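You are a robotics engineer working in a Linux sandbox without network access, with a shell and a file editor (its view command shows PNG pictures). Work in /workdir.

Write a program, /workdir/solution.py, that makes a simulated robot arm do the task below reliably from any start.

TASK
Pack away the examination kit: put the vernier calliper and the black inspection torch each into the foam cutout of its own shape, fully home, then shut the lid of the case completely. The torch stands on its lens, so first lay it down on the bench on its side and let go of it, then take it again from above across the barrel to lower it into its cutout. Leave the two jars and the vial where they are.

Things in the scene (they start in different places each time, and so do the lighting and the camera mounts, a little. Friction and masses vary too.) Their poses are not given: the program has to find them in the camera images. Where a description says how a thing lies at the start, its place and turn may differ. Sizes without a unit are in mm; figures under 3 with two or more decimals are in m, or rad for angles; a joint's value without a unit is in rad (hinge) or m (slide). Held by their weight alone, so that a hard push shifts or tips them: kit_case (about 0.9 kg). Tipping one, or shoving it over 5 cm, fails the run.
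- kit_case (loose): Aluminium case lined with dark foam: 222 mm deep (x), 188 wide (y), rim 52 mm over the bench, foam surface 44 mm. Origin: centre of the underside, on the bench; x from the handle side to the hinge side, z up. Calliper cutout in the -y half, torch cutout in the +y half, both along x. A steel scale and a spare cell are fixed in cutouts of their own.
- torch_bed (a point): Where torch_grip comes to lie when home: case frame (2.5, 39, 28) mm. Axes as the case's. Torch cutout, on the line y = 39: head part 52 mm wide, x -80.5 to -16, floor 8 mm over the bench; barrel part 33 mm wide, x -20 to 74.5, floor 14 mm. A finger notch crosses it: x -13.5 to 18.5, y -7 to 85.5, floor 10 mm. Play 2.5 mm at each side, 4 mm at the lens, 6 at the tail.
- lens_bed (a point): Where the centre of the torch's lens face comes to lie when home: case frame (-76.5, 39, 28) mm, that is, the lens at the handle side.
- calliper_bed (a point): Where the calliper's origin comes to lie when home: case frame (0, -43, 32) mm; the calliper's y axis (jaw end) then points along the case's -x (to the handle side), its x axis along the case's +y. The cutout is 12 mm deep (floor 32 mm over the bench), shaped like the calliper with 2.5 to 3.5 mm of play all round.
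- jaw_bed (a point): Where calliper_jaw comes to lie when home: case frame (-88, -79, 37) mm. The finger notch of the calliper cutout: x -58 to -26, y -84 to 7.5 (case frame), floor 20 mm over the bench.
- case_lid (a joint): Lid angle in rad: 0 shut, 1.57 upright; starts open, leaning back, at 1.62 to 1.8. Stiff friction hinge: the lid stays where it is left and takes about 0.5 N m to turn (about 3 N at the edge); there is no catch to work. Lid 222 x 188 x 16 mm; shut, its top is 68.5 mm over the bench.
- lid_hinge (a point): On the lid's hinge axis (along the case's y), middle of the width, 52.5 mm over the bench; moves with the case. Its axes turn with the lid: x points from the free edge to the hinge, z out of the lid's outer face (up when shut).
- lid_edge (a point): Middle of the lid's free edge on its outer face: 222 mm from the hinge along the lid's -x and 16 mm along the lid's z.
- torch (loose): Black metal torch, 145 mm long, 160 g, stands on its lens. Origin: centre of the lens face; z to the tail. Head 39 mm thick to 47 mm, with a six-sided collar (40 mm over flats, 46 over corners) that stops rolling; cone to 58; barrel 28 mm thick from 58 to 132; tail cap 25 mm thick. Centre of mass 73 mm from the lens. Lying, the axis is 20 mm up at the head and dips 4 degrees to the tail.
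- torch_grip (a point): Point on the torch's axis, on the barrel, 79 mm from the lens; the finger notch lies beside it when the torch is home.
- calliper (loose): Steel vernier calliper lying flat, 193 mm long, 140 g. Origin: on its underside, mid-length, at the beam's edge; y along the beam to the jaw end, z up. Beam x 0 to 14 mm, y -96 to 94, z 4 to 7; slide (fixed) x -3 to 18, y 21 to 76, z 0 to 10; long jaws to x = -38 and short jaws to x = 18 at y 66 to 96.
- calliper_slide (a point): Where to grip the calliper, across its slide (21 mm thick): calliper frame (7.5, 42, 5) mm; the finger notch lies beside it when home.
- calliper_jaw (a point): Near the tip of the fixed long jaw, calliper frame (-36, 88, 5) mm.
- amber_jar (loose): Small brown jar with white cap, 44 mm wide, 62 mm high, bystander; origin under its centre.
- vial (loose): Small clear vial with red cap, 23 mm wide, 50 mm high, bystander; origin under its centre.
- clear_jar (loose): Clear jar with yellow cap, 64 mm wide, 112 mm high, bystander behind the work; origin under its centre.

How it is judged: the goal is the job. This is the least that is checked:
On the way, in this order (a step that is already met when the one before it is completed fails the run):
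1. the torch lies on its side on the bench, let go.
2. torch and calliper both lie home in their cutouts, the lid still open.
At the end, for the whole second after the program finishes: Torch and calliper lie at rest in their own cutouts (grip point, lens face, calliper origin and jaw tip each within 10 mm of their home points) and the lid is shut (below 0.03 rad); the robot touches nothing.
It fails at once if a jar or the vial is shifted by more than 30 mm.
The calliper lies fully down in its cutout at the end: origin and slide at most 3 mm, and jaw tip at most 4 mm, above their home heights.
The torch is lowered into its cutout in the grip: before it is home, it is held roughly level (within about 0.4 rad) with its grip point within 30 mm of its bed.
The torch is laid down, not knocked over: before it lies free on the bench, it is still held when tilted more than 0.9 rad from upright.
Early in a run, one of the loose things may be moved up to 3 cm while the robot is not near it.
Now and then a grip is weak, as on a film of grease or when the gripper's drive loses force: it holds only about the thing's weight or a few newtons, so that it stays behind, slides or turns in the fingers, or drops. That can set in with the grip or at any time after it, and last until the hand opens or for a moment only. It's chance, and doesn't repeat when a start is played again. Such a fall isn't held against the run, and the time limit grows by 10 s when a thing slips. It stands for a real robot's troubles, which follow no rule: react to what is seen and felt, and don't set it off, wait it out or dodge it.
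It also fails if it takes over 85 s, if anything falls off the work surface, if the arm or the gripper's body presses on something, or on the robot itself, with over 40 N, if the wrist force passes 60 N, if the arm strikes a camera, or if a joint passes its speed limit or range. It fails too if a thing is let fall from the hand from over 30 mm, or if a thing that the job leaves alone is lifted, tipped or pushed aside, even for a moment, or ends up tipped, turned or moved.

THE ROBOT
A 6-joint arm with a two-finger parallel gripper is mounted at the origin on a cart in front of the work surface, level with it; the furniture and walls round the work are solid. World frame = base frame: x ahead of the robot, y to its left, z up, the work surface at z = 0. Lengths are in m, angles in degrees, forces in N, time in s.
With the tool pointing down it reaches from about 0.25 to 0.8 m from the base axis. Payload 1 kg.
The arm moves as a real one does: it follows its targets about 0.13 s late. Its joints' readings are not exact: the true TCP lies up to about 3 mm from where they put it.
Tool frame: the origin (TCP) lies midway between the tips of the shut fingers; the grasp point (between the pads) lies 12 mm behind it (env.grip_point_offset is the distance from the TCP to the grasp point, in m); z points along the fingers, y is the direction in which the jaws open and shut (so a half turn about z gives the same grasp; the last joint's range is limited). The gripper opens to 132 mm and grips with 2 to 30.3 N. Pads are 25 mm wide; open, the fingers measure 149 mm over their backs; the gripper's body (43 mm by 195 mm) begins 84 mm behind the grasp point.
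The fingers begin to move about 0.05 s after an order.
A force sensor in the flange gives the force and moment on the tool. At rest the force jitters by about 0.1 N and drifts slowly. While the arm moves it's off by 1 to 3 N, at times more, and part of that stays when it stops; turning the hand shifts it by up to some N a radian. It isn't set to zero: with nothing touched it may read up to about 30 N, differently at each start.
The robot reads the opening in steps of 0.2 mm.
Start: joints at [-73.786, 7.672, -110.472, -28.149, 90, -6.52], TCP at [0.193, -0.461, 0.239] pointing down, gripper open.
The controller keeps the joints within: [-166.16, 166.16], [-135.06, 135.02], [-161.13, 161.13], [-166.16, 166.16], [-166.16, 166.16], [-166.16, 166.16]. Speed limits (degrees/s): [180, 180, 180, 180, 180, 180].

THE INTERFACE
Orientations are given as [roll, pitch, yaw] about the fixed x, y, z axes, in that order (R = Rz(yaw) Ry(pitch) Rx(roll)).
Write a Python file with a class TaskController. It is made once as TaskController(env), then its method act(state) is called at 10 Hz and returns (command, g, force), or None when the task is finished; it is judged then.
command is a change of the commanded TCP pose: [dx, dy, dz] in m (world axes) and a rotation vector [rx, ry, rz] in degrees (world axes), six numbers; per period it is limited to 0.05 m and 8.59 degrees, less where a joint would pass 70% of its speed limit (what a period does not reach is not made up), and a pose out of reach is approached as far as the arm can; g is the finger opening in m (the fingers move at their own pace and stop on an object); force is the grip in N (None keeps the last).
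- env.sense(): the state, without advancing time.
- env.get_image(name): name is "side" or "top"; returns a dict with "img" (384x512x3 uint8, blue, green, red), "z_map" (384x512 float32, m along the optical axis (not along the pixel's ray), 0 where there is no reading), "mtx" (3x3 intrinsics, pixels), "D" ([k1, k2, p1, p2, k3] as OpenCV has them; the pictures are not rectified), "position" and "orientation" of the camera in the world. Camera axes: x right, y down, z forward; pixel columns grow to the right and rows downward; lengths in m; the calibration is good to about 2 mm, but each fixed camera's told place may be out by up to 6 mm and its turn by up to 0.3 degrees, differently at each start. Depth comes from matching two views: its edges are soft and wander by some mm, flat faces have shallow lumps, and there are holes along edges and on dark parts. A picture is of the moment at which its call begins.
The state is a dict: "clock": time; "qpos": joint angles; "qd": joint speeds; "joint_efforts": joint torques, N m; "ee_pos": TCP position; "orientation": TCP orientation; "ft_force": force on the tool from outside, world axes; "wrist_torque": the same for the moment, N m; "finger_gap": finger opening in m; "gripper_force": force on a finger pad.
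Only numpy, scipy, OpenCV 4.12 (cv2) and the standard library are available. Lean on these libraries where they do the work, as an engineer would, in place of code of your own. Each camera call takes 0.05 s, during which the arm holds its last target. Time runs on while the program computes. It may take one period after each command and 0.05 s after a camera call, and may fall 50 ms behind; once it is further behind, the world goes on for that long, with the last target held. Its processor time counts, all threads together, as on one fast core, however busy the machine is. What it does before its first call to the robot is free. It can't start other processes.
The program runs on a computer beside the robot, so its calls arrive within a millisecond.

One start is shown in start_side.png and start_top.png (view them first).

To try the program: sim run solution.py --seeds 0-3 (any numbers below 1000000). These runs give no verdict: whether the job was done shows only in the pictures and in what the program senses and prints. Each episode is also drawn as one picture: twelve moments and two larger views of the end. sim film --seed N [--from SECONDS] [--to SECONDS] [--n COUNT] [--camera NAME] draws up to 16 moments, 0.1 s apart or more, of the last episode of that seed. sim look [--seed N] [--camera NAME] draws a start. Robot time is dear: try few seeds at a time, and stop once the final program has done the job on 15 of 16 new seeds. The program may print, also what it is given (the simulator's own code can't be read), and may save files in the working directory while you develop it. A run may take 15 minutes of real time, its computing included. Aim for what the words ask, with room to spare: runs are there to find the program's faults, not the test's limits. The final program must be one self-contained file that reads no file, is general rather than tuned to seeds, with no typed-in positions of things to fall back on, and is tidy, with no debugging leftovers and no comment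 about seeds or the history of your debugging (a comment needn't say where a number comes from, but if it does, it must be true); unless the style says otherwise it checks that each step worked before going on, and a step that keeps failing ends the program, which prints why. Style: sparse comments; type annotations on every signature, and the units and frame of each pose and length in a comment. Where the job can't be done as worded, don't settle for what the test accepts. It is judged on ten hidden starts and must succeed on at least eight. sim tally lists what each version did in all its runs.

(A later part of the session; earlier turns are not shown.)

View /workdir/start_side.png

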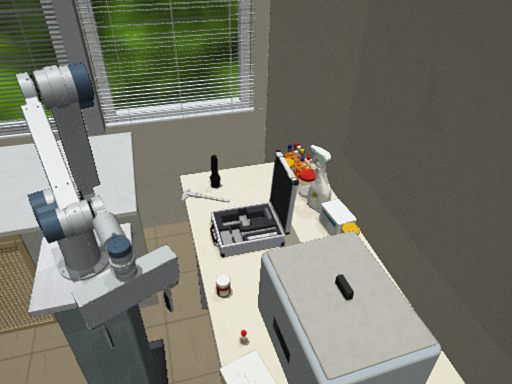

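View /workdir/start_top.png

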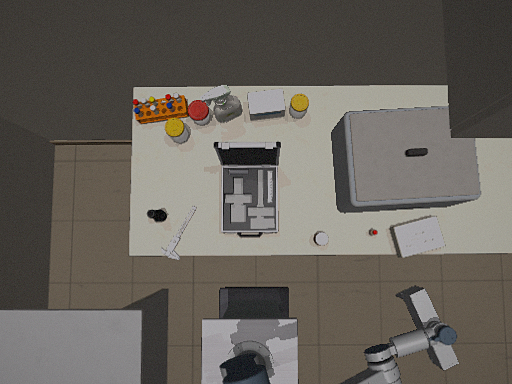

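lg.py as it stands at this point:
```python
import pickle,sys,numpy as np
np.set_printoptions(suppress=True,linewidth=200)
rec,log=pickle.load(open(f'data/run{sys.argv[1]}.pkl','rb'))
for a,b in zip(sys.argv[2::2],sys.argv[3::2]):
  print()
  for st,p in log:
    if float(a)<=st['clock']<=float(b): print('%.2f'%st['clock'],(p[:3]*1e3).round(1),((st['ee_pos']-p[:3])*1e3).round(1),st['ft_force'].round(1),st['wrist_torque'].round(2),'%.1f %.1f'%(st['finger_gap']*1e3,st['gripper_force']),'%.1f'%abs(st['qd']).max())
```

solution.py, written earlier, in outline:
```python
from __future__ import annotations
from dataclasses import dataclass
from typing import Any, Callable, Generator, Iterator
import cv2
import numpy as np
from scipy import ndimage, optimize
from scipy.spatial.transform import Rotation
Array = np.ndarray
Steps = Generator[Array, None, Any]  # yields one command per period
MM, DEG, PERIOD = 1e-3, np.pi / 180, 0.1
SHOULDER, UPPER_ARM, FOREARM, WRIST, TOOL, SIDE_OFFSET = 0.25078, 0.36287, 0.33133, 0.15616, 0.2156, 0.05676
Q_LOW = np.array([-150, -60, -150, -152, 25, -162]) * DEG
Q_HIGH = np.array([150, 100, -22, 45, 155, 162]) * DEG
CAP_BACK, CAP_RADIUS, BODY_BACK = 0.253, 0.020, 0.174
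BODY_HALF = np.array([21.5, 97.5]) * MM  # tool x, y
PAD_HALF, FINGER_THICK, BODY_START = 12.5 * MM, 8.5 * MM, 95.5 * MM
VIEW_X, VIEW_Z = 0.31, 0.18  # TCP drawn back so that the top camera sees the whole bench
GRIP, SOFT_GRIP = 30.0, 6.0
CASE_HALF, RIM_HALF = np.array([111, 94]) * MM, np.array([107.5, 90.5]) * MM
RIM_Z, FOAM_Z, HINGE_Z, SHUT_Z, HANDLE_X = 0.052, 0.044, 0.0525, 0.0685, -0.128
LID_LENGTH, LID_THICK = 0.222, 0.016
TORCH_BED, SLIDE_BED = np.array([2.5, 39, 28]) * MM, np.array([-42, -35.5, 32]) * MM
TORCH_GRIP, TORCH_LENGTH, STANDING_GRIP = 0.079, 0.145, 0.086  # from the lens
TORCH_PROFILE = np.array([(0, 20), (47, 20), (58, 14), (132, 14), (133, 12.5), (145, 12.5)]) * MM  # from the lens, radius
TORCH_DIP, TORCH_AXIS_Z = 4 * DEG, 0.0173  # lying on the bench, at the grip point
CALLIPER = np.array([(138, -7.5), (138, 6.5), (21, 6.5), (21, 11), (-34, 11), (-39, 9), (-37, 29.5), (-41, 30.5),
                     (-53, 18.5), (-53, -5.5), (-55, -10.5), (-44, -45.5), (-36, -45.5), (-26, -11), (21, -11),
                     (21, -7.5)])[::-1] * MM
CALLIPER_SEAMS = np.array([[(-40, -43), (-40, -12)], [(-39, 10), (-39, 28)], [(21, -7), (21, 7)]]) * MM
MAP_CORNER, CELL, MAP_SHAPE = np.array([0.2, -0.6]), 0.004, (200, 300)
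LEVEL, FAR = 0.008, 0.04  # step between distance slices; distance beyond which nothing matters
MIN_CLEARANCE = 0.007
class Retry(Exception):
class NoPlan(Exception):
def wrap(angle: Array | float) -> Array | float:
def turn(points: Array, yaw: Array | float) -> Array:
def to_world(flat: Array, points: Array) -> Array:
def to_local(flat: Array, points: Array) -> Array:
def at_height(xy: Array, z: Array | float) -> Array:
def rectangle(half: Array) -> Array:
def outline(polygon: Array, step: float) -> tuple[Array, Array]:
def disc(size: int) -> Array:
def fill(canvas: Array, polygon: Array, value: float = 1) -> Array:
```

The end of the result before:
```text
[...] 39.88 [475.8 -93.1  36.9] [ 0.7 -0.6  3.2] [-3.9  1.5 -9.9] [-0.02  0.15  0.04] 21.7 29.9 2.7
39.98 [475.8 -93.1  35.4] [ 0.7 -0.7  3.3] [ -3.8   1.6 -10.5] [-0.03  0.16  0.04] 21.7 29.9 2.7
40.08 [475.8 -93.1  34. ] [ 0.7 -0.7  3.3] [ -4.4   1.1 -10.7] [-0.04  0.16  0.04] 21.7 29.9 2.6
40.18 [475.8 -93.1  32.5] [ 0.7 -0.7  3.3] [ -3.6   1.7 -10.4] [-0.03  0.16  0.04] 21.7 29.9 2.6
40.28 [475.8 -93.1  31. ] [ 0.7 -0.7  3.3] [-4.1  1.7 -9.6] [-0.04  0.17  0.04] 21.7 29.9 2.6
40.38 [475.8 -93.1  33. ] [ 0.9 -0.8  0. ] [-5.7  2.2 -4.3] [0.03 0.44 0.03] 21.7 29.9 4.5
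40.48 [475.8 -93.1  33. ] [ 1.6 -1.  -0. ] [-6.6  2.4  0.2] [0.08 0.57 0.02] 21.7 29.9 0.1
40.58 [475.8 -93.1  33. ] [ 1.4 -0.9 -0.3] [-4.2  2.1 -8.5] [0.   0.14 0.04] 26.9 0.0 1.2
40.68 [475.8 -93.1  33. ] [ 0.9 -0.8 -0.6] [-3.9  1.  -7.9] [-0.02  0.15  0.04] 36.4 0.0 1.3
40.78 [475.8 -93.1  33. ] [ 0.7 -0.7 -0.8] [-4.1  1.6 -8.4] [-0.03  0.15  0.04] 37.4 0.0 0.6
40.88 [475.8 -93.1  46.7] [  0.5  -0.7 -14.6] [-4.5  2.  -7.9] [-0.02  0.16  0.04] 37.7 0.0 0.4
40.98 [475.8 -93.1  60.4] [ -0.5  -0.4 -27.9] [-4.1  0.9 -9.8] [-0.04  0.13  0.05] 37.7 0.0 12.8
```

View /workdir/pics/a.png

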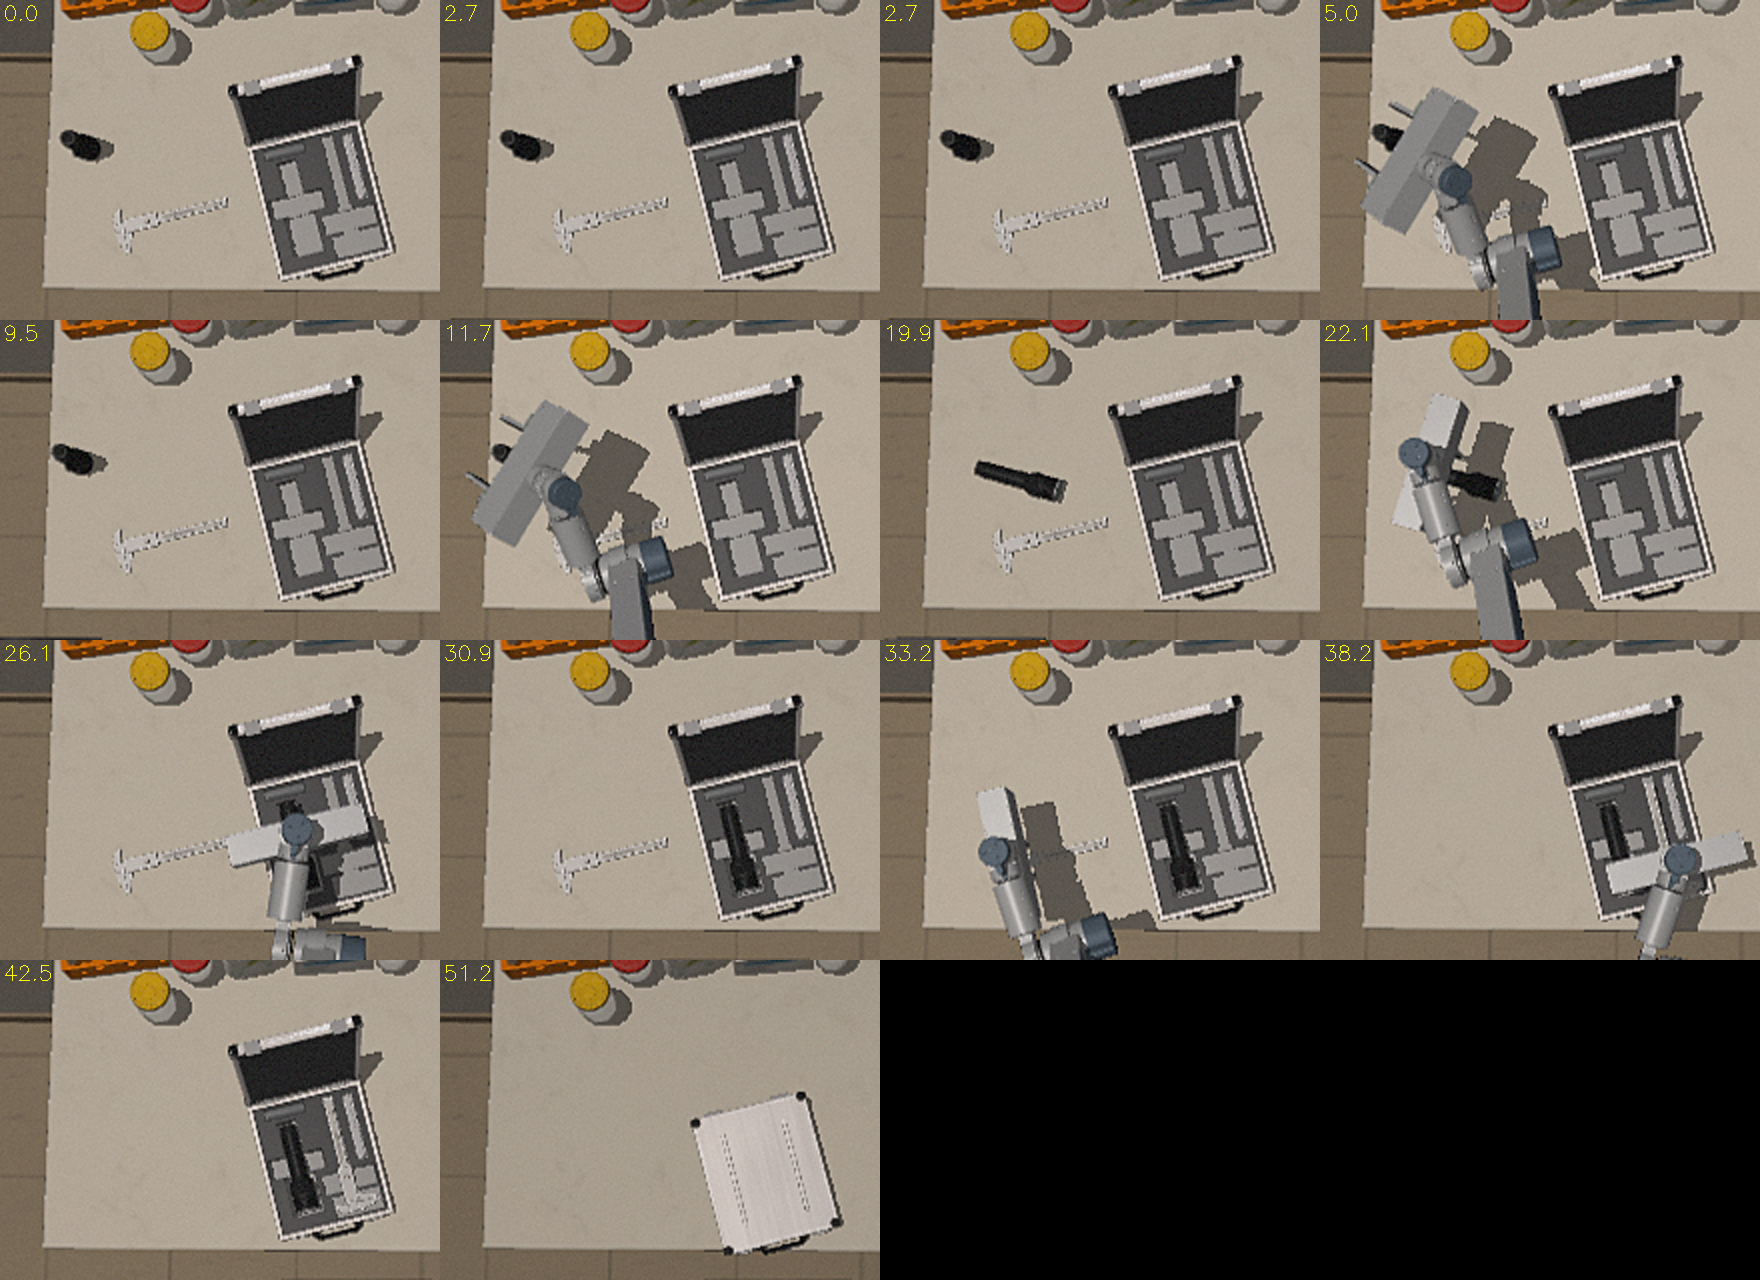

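```bash
cd /workdir; cat > z.py <<'E'
import pickle,sys
from solution import *
rec,log=pickle.load(open('data/run0.pkl','rb'))
T=[]
for i,which in ((6,'t'),(9,'t'),(9,'bed'),(12,'cal')):
    t,p,sh,fr=rec[i];v=View(fr,sh);s=Scene(v)
    flat={'t':s.torch.flat,'bed':s.bed(TORCH_BED),'cal':s.bed(SLIDE_BED)}[which]
    U=np.dstack(np.meshgrid(np.arange(-.1,.15,.0002),np.arange(.04,-.05,-.0002)))
    o=v.sample(v.image,to_world(flat,U),.018 if i==6 else .028 if i==9 else .039).astype(np.uint8)
    o=cv2.LUT(o,(255*(np.arange(256)/255)**.6).astype(np.uint8))
    if which!='cal':
        for a,r in TORCH_PROFILE:
            for sg in (1,-1): cv2.circle(o,(int((a-.079+.1)/.0002),int((.04-sg*r)/.0002)),2,(0,0,255),-1)
    else:
        for a,r in outline(CALLIPER,.003)[0]: cv2.circle(o,(int((a+.1)/.0002),int((.04-r)/.0002)),1,(0,0,255),-1)
    T.append(o)
cv2.imwrite('pics/a.png',np.vstack(T))
E
python3 z.py
```

View /workdir/pics/a.png

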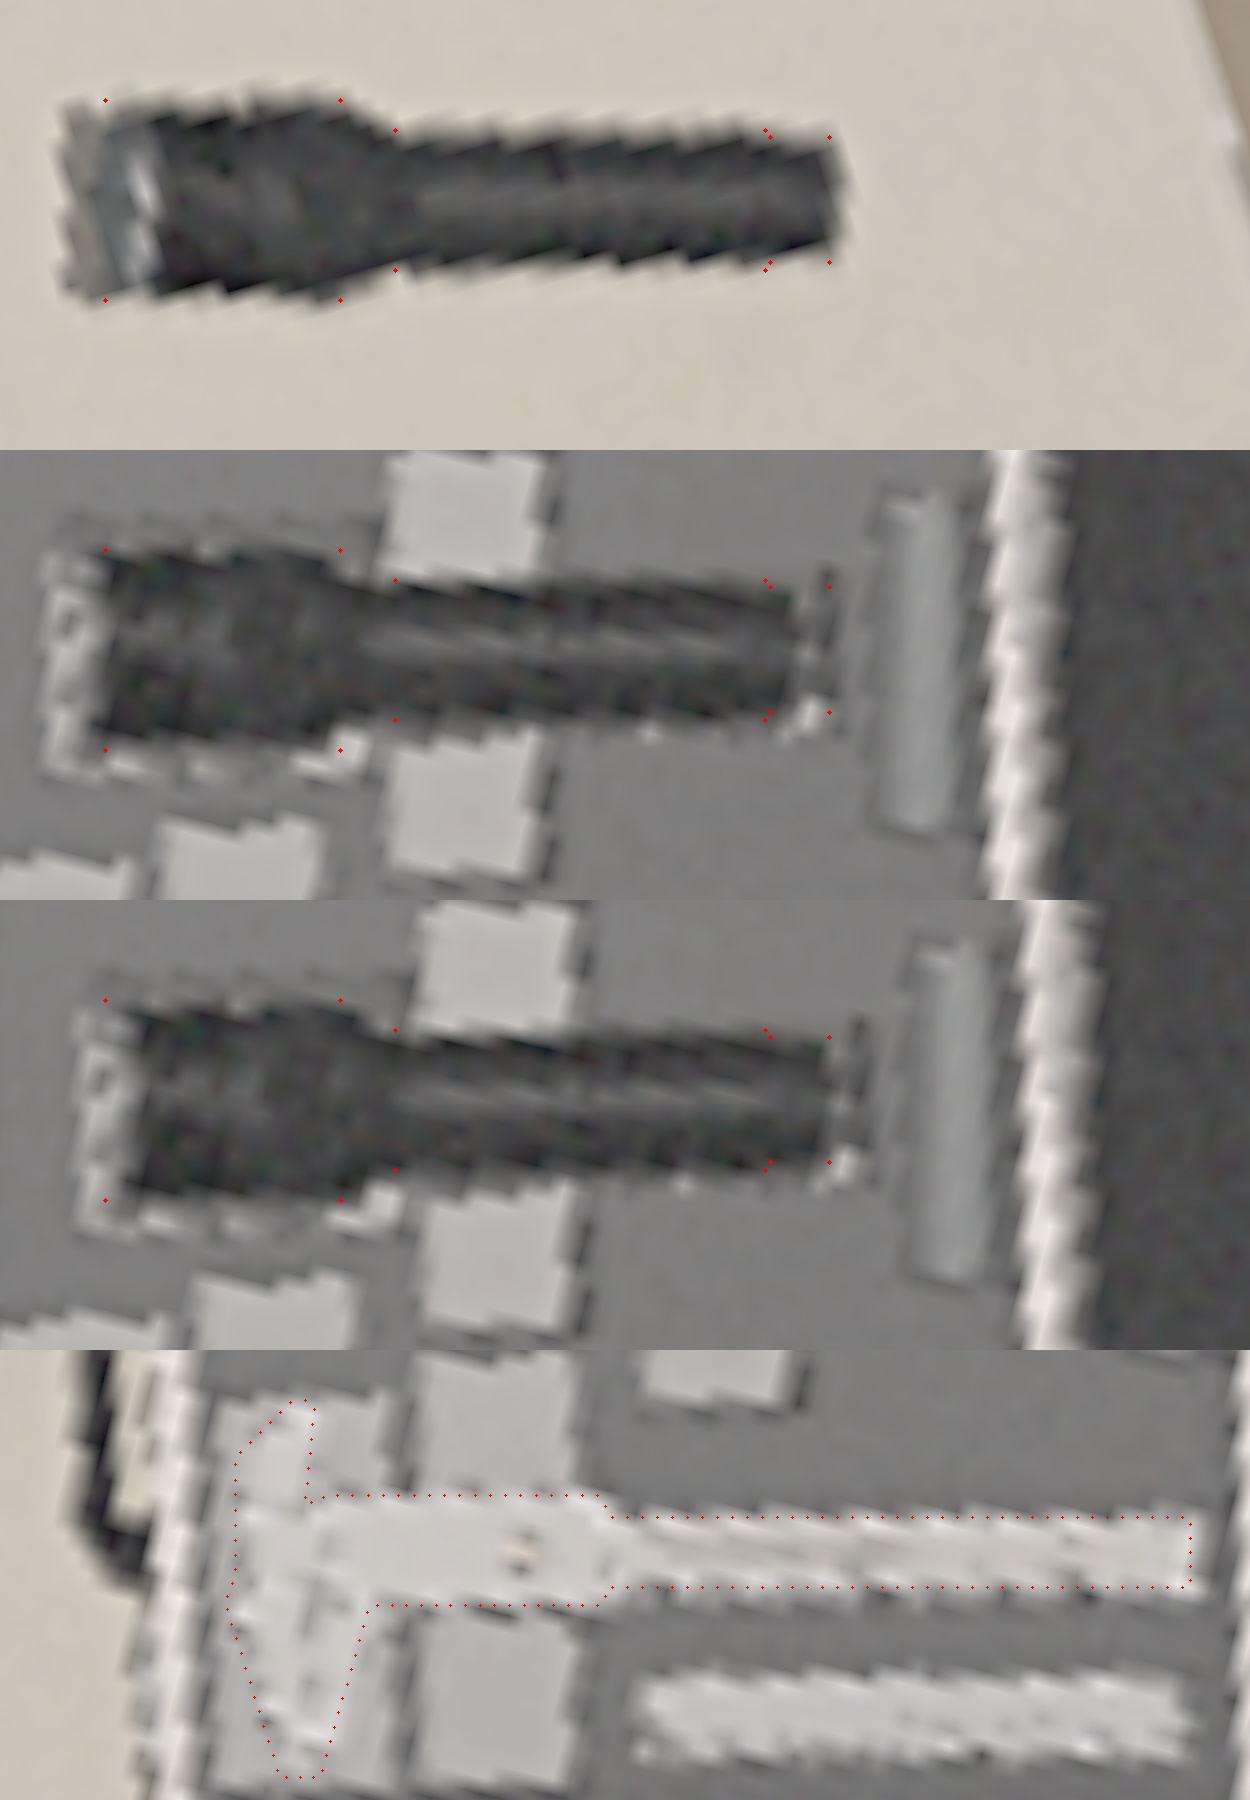

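```bash
cd /workdir; python3 lg.py 0 15.8 18 26.8 29.4 44.5 51
```

```text

15.81 [582.2 257.4  29. ] [ 0.3  1.1 13.1] [-2.7 -3.7 -6.4] [ 0.73 -0.2   0.  ] 27.2 30.0 5.7
15.91 [582.2 257.4  23.4] [ 0.7  1.4 13.1] [-2.5 -2.4 -6.9] [ 0.74 -0.2  -0.01] 27.2 30.0 5.7
16.01 [582.2 257.4  23.4] [1.2 1.7 7.8] [-2.9 -3.1 -5.7] [ 0.73 -0.19 -0.01] 27.2 30.0 5.7
16.11 [582.2 257.4  23.4] [1.  1.7 2.7] [-2.7 -3.4 -6.6] [ 0.75 -0.2  -0.01] 27.2 30.0 3.1
16.21 [582.2 257.4  21.4] [0.4 1.3 2.3] [-2.6 -3.7 -6.9] [ 0.74 -0.21 -0.  ] 27.2 30.0 1.0
16.31 [582.2 257.4  19.4] [0.6 1.4 4.1] [-2.8 -3.9 -6.1] [ 0.72 -0.19 -0.01] 27.2 30.0 1.3
16.41 [582.2 257.4  17.4] [0.8 1.6 5. ] [-2.7 -3.5 -6.3] [ 0.73 -0.22  0.01] 27.2 30.0 1.8
16.51 [582.2 257.4  15.4] [0.4 1.4 4.6] [-2.  -2.8 -6.7] [ 0.74 -0.22  0.  ] 27.2 30.0 2.0
16.61 [582.2 257.4  13.4] [0.2 1.2 4.3] [-2.3 -3.  -6.9] [ 0.74 -0.21  0.  ] 27.2 30.0 1.9
16.71 [582.2 257.4  11.4] [0.2 1.2 4.3] [-2.6 -2.7 -6.5] [ 0.75 -0.2  -0.01] 27.2 30.0 1.9
16.81 [582.2 257.4   9.4] [0.2 1.3 4.3] [-2.6 -3.  -6.8] [ 0.74 -0.22  0.01] 27.2 30.0 1.9
16.91 [582.2 257.4   7.4] [0.2 1.2 4.3] [-2.  -3.7 -5.8] [ 0.61 -0.16 -0.01] 27.2 30.0 1.7
17.01 [582.2 257.4  10.5] [0.4 1.5 0. ] [-4.3 -2.7  1.2] [-0.4   0.4  -0.42] 27.2 30.0 1.1
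17.11 [582.2 257.4  10.5] [ 0.4  1.5 -0.2] [-6.4 -3.2  6.5] [-1.16  0.81 -0.66] 27.4 30.0 0.0
17.21 [582.2 257.4  10.5] [ 0.4  1.5 -0.6] [-2.2 -3.3 -5.1] [ 0.45 -0.12 -0.  ] 32.4 0.0 0.6
17.31 [582.2 257.4  10.5] [ 0.4  1.5 -0.5] [-2.5 -3.3 -4.3] [ 0.42 -0.13  0.01] 51.7 0.0 0.2
17.41 [582.2 257.4  10.5] [ 0.3  1.5 -0.6] [-2.2 -3.8 -5.2] [ 0.44 -0.13 -0.  ] 56.7 0.0 1.0
17.51 [582.2 257.4  10.5] [ 0.3  1.6 -0.6] [-2.5 -4.4 -4.8] [ 0.42 -0.13  0.02] 57.4 0.0 0.1
17.61 [582.2 257.4  25.9] [  0.2   1.6 -16.1] [-2.9 -3.5 -5. ] [ 0.43 -0.13  0.01] 57.4 0.0 0.2
17.71 [582.2 257.4  41.3] [ -0.6   1.2 -31.2] [-3.2 -3.3 -5.8] [ 0.51 -0.14 -0.  ] 57.4 0.0 8.4
17.81 [582.2 257.4  55.6] [ -1.8   0.6 -37. ] [-2.5 -3.5 -5.5] [ 0.49 -0.14 -0.  ] 57.4 0.0 12.7
17.91 [582.2 257.4  63.3] [ -1.7   0.7 -28.9] [-2.4 -2.9 -5. ] [ 0.43 -0.13  0.01] 57.4 0.0 14.6

26.85 [499.8 -10.2  57.7] [ 0.5 -2.9  1.4] [ -4.9   1.1 -10.6] [-0.05  0.14  0.05] 27.2 30.0 3.1
26.95 [499.8 -10.2  57.7] [ 0.8 -2.9  0.9] [ -4.3   1.  -10.6] [-0.04  0.14  0.04] 27.2 30.0 0.9
27.05 [499.8 -10.2  57.7] [ 0.9 -3.   1. ] [ -4.3   1.3 -10.4] [-0.03  0.13  0.04] 27.2 30.0 0.3
27.15 [499.8 -10.2  55.1] [ 0.9 -2.9  3.5] [ -3.8   1.2 -10.4] [-0.04  0.13  0.04] 27.2 30.0 0.4
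27.25 [499.8 -10.2  52.6] [ 0.9 -2.5  5.8] [ -3.6   1.2 -10.7] [-0.02  0.12  0.04] 27.2 30.0 2.3
27.35 [499.8 -10.2  50. ] [ 0.9 -2.1  6.4] [ -3.8   1.2 -10.8] [-0.03  0.12  0.04] 27.2 30.0 4.0
27.45 [499.8 -10.2  47.5] [ 0.6 -1.9  6.2] [-3.9  1.3 -9.8] [-0.02  0.11  0.03] 27.2 30.0 4.3
27.55 [499.8 -10.2  44.9] [ 0.6 -1.8  6. ] [ -4.2   1.7 -10.5] [-0.02  0.14  0.04] 27.2 30.0 4.4
27.65 [499.8 -10.2  42.4] [ 0.6 -1.7  6.1] [ -4.3   1.2 -10.5] [-0.04  0.14  0.04] 27.2 30.0 4.5
27.75 [499.8 -10.2  39.8] [ 0.6 -1.7  6.1] [ -4.3   1.  -10.1] [-0.04  0.13  0.04] 27.2 30.0 4.4
27.85 [499.8 -10.2  37.3] [ 0.6 -1.7  6.2] [ -4.9   1.5 -10. ] [-0.02  0.15  0.04] 27.2 30.0 4.3
27.95 [499.8 -10.2  34.7] [ 0.6 -1.8  6.2] [-4.3  0.7 -9.9] [-0.04  0.14  0.04] 27.2 30.0 4.3
28.05 [499.8 -10.2  32.1] [ 0.6 -1.8  6.2] [-4.   1.4 -9.9] [-0.04  0.13  0.04] 27.2 30.0 4.4
28.15 [499.8 -10.2  29.6] [ 0.6 -1.8  6.2] [ -3.5   1.5 -11.3] [-0.03  0.13  0.04] 27.2 30.0 4.3
28.25 [499.8 -10.2  27. ] [ 0.6 -1.8  6.2] [ -4.1   1.2 -10.9] [-0.03  0.12  0.04] 27.2 30.0 4.3
28.35 [499.8 -10.2  24.5] [ 0.6 -1.8  6.2] [ -3.7   1.3 -10.4] [-0.03  0.11  0.04] 27.2 30.0 4.4
28.45 [499.8 -10.2  21.9] [ 0.5 -1.8  6.1] [ -4.3   1.6 -10.6] [-0.03  0.12  0.04] 27.2 30.0 4.3
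28.55 [499.8 -10.2  19.4] [ 0.4 -1.7  6.1] [ -4.    0.9 -10.8] [-0.05  0.13  0.04] 27.2 30.0 4.4
28.65 [499.8 -10.2  23. ] [ 0.5 -1.7  0. ] [-2.   2.2 -7.9] [ 0.1   0.06 -0.  ] 27.2 30.0 5.6
28.75 [499.8 -10.2  23. ] [ 0.9 -1.6 -1.1] [-2.6  2.9 -3. ] [0.15 0.15 0.  ] 27.2 30.0 0.2
28.85 [499.8 -10.2  23. ] [ 0.4 -1.6 -1.5] [-3.6  1.8 -8.3] [-0.01  0.12  0.04] 32.4 0.0 2.8
28.95 [499.8 -10.2  23. ] [-0.3 -1.5 -2. ] [-3.8  1.2 -8.1] [-0.05  0.13  0.04] 41.8 0.0 1.2
29.05 [499.8 -10.2  23. ] [-0.3 -1.5 -1.6] [-4.2  1.4 -8.3] [-0.04  0.13  0.04] 42.9 0.0 1.1
29.15 [499.8 -10.2  39.5] [  0.   -1.5 -17.3] [-3.8  0.6 -8.4] [-0.05  0.14  0.04] 43.1 0.0 0.9
29.25 [499.8 -10.2  56. ] [ -0.5  -1.4 -32. ] [-4.4  1.1 -9.7] [-0.05  0.13  0.03] 43.1 0.0 14.3
29.35 [499.8 -10.2  71.4] [ -0.5  -1.4 -36. ] [-4.1  1.6 -7.7] [-0.04  0.14  0.04] 43.1 0.0 24.9

44.52 [704.9  -0.  302.3] [-53.3 -17.4   8.6] [-2.   2.7 -7.8] [-0.    0.09  0.04] 0.4 0.0 78.2
44.62 [709.9   1.2 296.5] [-30.  -12.   12.1] [-2.7  1.1 -8.7] [-0.01  0.08  0.05] 0.4 0.0 57.7
44.72 [709.9   1.2 291.8] [-12.2  -7.7  12. ] [-2.4  1.  -9.1] [-0.02  0.08  0.04] 0.4 0.0 28.9
44.82 [709.9   1.2 289.6] [-4.4 -5.5  8.3] [-3.4  1.6 -8.2] [-0.03  0.1   0.04] 0.4 0.0 9.2
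44.92 [709.9   1.2 289.2] [-2.5 -4.   4. ] [-4.   2.3 -8.8] [-0.02  0.13  0.04] 0.4 0.0 5.8
45.02 [709.9   1.2 289.2] [-0.7 -2.7  3.5] [-3.8  0.9 -7.9] [-0.04  0.13  0.04] 0.4 0.0 2.8
45.12 [709.9   1.2 278.7] [ 0.1 -1.8 13.4] [-4.1  0.7 -8.6] [-0.06  0.15  0.04] 0.4 0.0 1.1
45.22 [709.9   1.2 266.7] [ 0.8 -1.2 23.7] [-4.4  1.  -7.4] [-0.05  0.14  0.04] 0.4 0.0 9.0
45.32 [709.9   1.2 251.7] [ 0.8 -0.9 30.5] [-3.5  2.2 -8.4] [-0.01  0.13  0.04] 0.4 0.0 15.2
45.42 [709.9   1.2 239.7] [ 0.3 -0.7 29.4] [-3.6  1.3 -9.3] [-0.04  0.13  0.03] 0.4 0.0 19.7
45.52 [709.9   1.2 232.2] [ 0.  -0.6 22.8] [-3.9  1.2 -8.7] [-0.03  0.11  0.03] 0.4 0.0 19.6
45.62 [709.9   1.2 229.2] [-0.3 -0.6 13.1] [-3.8  1.1 -8.8] [-0.04  0.13  0.04] 0.4 0.0 15.2
45.72 [709.9   1.2 229.2] [-0.4 -0.6  4.6] [-3.8  2.3 -8.5] [-0.02  0.13  0.03] 0.4 0.0 9.1
45.82 [709.9   1.2 229.2] [-0.1 -0.6  0.8] [-4.3  1.6 -8.6] [-0.03  0.15  0.05] 0.4 0.0 3.7
45.92 [709.9   1.2 229.2] [ 0.2 -0.6  0.3] [-4.   2.1 -8.5] [-0.02  0.13  0.04] 0.4 0.0 1.1
46.02 [699.2  -1.6 233.7] [11.2  2.1 -4.1] [-3.7  1.6 -8.5] [-0.02  0.13  0.04] 0.4 0.0 0.3
46.12 [688.4  -4.3 238.1] [ 20.8   4.8 -10.1] [-3.7  0.7 -8.1] [-0.03  0.08  0.05] 0.4 0.0 10.8
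46.22 [677.4  -7.1 241.6] [ 23.6   8.3 -14.4] [-2.9  1.1 -8.7] [-0.02  0.11  0.04] 0.4 0.0 23.4
46.32 [666.1  -9.9 244.4] [ 24.8  10.1 -12.5] [-3.8  0.9 -9. ] [-0.03  0.12  0.04] 0.4 0.0 24.2
46.42 [654.8 -12.8 246.8] [ 25.5  10.4 -10.5] [ -1.3   2.9 -12. ] [ 0.05 -0.26  0.03] 0.4 1.1 25.5
46.52 [643.3 -15.7 247.9] [25.8 10.5 -9. ] [ -1.4   2.6 -11.4] [ 0.04 -0.26  0.03] 0.4 1.1 25.7
46.62 [631.8 -18.6 248.9] [26.  10.5 -7.7] [ -1.    1.2 -10.7] [ 0.06 -0.27  0.02] 0.4 1.1 25.6
46.72 [620.2 -21.5 248.6] [26.1 10.5 -5.7] [ -2.6   2.3 -11.1] [ 0.06 -0.28  0.02] 0.4 1.2 25.8
46.82 [608.6 -24.4 247.9] [26.3 10.4 -3.9] [ -1.9   2.2 -11.1] [ 0.12 -0.41  0.02] 0.4 1.3 25.7
46.92 [597.2 -27.3 246.5] [26.3 10.3 -2.1] [-1.   3.5 -9.9] [ 0.13 -0.39  0.02] 0.4 1.3 25.7
47.02 [585.8 -30.2 244.2] [26.4 10.2  0.3] [-1.8  2.  -9.2] [ 0.12 -0.38  0.03] 0.4 1.3 25.2
47.12 [574.5 -33.  241.7] [26.8 10.   2.6] [-1.4  2.2 -6. ] [ 0.12 -0.32  0.03] 0.4 1.4 24.8
47.22 [563.6 -35.8 237.7] [26.9  9.7  5.8] [-0.7  2.6 -6.3] [ 0.12 -0.27  0.03] 0.4 1.4 25.1
47.32 [552.7 -38.5 233.7] [26.6  9.5  7.5] [-1.   2.  -4.9] [ 0.06 -0.22  0.04] 0.4 1.4 25.3
47.42 [542.3 -41.2 228.6] [25.9  9.2  9. ] [-1.1  2.4 -4.7] [ 0.03 -0.18  0.03] 0.4 1.3 25.1
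47.52 [532.1 -43.8 223. ] [25.2  8.9 10.4] [-2.4  1.  -5.9] [ 0.02 -0.11  0.04] 0.4 1.3 24.8
47.62 [522.1 -46.3 216.9] [24.5  8.7 11.7] [-3.1  1.1 -4.9] [-0.   -0.06  0.04] 0.4 1.2 24.3
47.72 [512.8 -48.6 209.9] [23.5  8.3 13.2] [-2.7  2.1 -5.8] [-0.03 -0.01  0.04] 0.4 1.1 24.0
47.82 [503.5 -51.  202.8] [22.8  8.1 14.2] [-2.   1.7 -5.5] [-0.02  0.02  0.04] 0.4 1.1 23.5
47.92 [495.1 -53.1 194.5] [21.4  7.7 15.7] [-2.   1.8 -5.9] [-0.04  0.05  0.04] 0.4 1.0 23.0
48.02 [486.9 -55.2 186.2] [20.4  7.4 16.9] [-3.1  2.2 -4.8] [-0.05  0.09  0.03] 0.4 1.0 22.3
48.12 [479.3 -57.1 177.2] [19.2  7.1 17.9] [-4.1  1.5 -6.2] [-0.07  0.16  0.05] 0.4 0.9 21.6
48.22 [472.3 -58.8 167.7] [17.8  6.7 19. ] [-2.9  0.7 -6.4] [-0.09  0.17  0.04] 0.4 0.9 20.9
48.32 [465.6 -60.6 158. ] [16.8  6.4 19.8] [-4.5  0.3 -6.3] [-0.11  0.2   0.04] 0.4 0.8 20.2
48.42 [460.  -62.  147.6] [15.2  5.9 22. ] [-3.   1.2 -6.5] [-0.07  0.18  0.04] 0.4 0.8 21.4
48.52 [454.4 -63.4 137.1] [14.5  5.6 24.6] [-4.6  1.7 -5.5] [0.03 0.25 0.04] 0.4 0.8 22.3
48.62 [450.  -64.5 126.1] [12.9  5.1 25.7] [-4.3 -0.1 -6.6] [-0.07  0.28  0.04] 0.4 0.7 23.6
48.72 [445.9 -65.5 114.9] [11.4  4.7 26.2] [-4.4 -0.3 -6.4] [-0.09  0.29  0.04] 0.4 0.7 24.5
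48.82 [442.5 -66.4 103.6] [10.   4.3 26.6] [-5.2  0.9 -7. ] [-0.07  0.32  0.04] 0.4 0.7 25.4
48.92 [440.  -67.   91.9] [ 8.3  3.9 27.1] [-4.4  0.7 -7.7] [-0.09  0.31  0.04] 0.4 0.6 26.0
49.02 [437.5 -67.6  80.2] [ 7.1  3.6 27.4] [-4.   0.4 -6.4] [-0.1   0.32  0.04] 0.4 0.6 26.3
49.12 [437.5 -67.6  78.8] [ 4.3  2.8 17.2] [-4.6  1.  -6.4] [-0.1   0.35  0.04] 0.4 0.6 26.7
49.22 [437.5 -67.6  77.3] [1.7 2.4 7.9] [-3.6  2.2 -8.5] [-0.08 -0.02  0.04] 0.4 0.4 15.6
49.32 [437.5 -67.6  75.8] [0.5 1.9 4.2] [-3.8  2.7 -6.9] [0.13 0.15 0.02] 0.4 0.4 6.4
49.42 [437.5 -67.6  74.4] [0.7 1.  3.9] [-4.1  2.1 -6.9] [0.11 0.21 0.03] 0.4 0.5 4.5
49.52 [437.5 -67.6  72.9] [0.8 0.3 3.9] [-4.6  2.2 -7.4] [0.14 0.19 0.03] 0.4 0.5 3.5
49.62 [437.5 -67.6  71.4] [ 0.6 -0.2  3.7] [-4.1  2.4 -7.5] [0.13 0.16 0.03] 0.4 0.4 3.2
49.72 [437.5 -67.6  70. ] [ 0.4 -0.4  3.4] [-3.9  2.4 -7.1] [0.16 0.15 0.02] 0.4 0.4 3.2
49.82 [437.5 -67.6  68.5] [ 0.3 -0.5  3.2] [-4.1  2.1 -6.8] [0.14 0.2  0.02] 0.4 0.5 3.1
49.92 [437.5 -67.6  67. ] [ 0.1 -0.5  3. ] [-4.7  1.8 -7.5] [0.08 0.28 0.03] 0.4 0.5 3.1
50.02 [437.5 -67.6  69.4] [ 0.9 -0.8  0. ] [-9.8  2.5  5. ] [0.17 1.26 0.07] 0.4 6.6 4.2
50.12 [437.5 -67.6  80.6] [  1.6  -1.  -11.2] [-8.9  2.6  7.6] [0.18 1.24 0.09] 0.4 8.0 0.1
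50.22 [415.5 -67.6  97.8] [ 22.9  -0.8 -28.3] [-1.4  1.1 -5.8] [-0.2  -0.45  0.05] 0.4 1.5 14.6
50.32 [390.3 -67.6 117.5] [ 43.2  -0.3 -42.4] [-2.1  1.6 -9.6] [-0.03  0.03  0.04] 0.4 0.0 30.9
50.42 [359.1 -67.6 141.7] [ 60.   -0.7 -50.8] [-2.9  1.4 -9.6] [-0.03  0.08  0.04] 0.4 0.0 56.2
50.52 [333.8 -67.6 161.5] [ 61.3  -0.7 -51.1] [ -4.    1.7 -10.3] [-0.02  0.08  0.03] 0.4 0.0 75.9
50.62 [317.6 -67.6 174.1] [ 49.7  -0.9 -40.9] [-5.6  3.5 -8.2] [-0.    0.15  0.04] 0.4 0.0 85.7
50.72 [310.7 -67.6 179.5] [ 32.   -1.1 -25.3] [-4.1  3.4 -8.4] [-0.02  0.17  0.04] 0.4 0.0 72.9
50.82 [310.  -67.6 180. ] [ 15.2  -1.2 -11. ] [-4.   3.8 -6.9] [0.02 0.17 0.03] 0.4 0.0 46.7
50.92 [310.  -67.6 180. ] [ 5.7 -1.2 -3.3] [-4.5  3.  -8.2] [0.   0.17 0.04] 0.4 0.0 19.8
```

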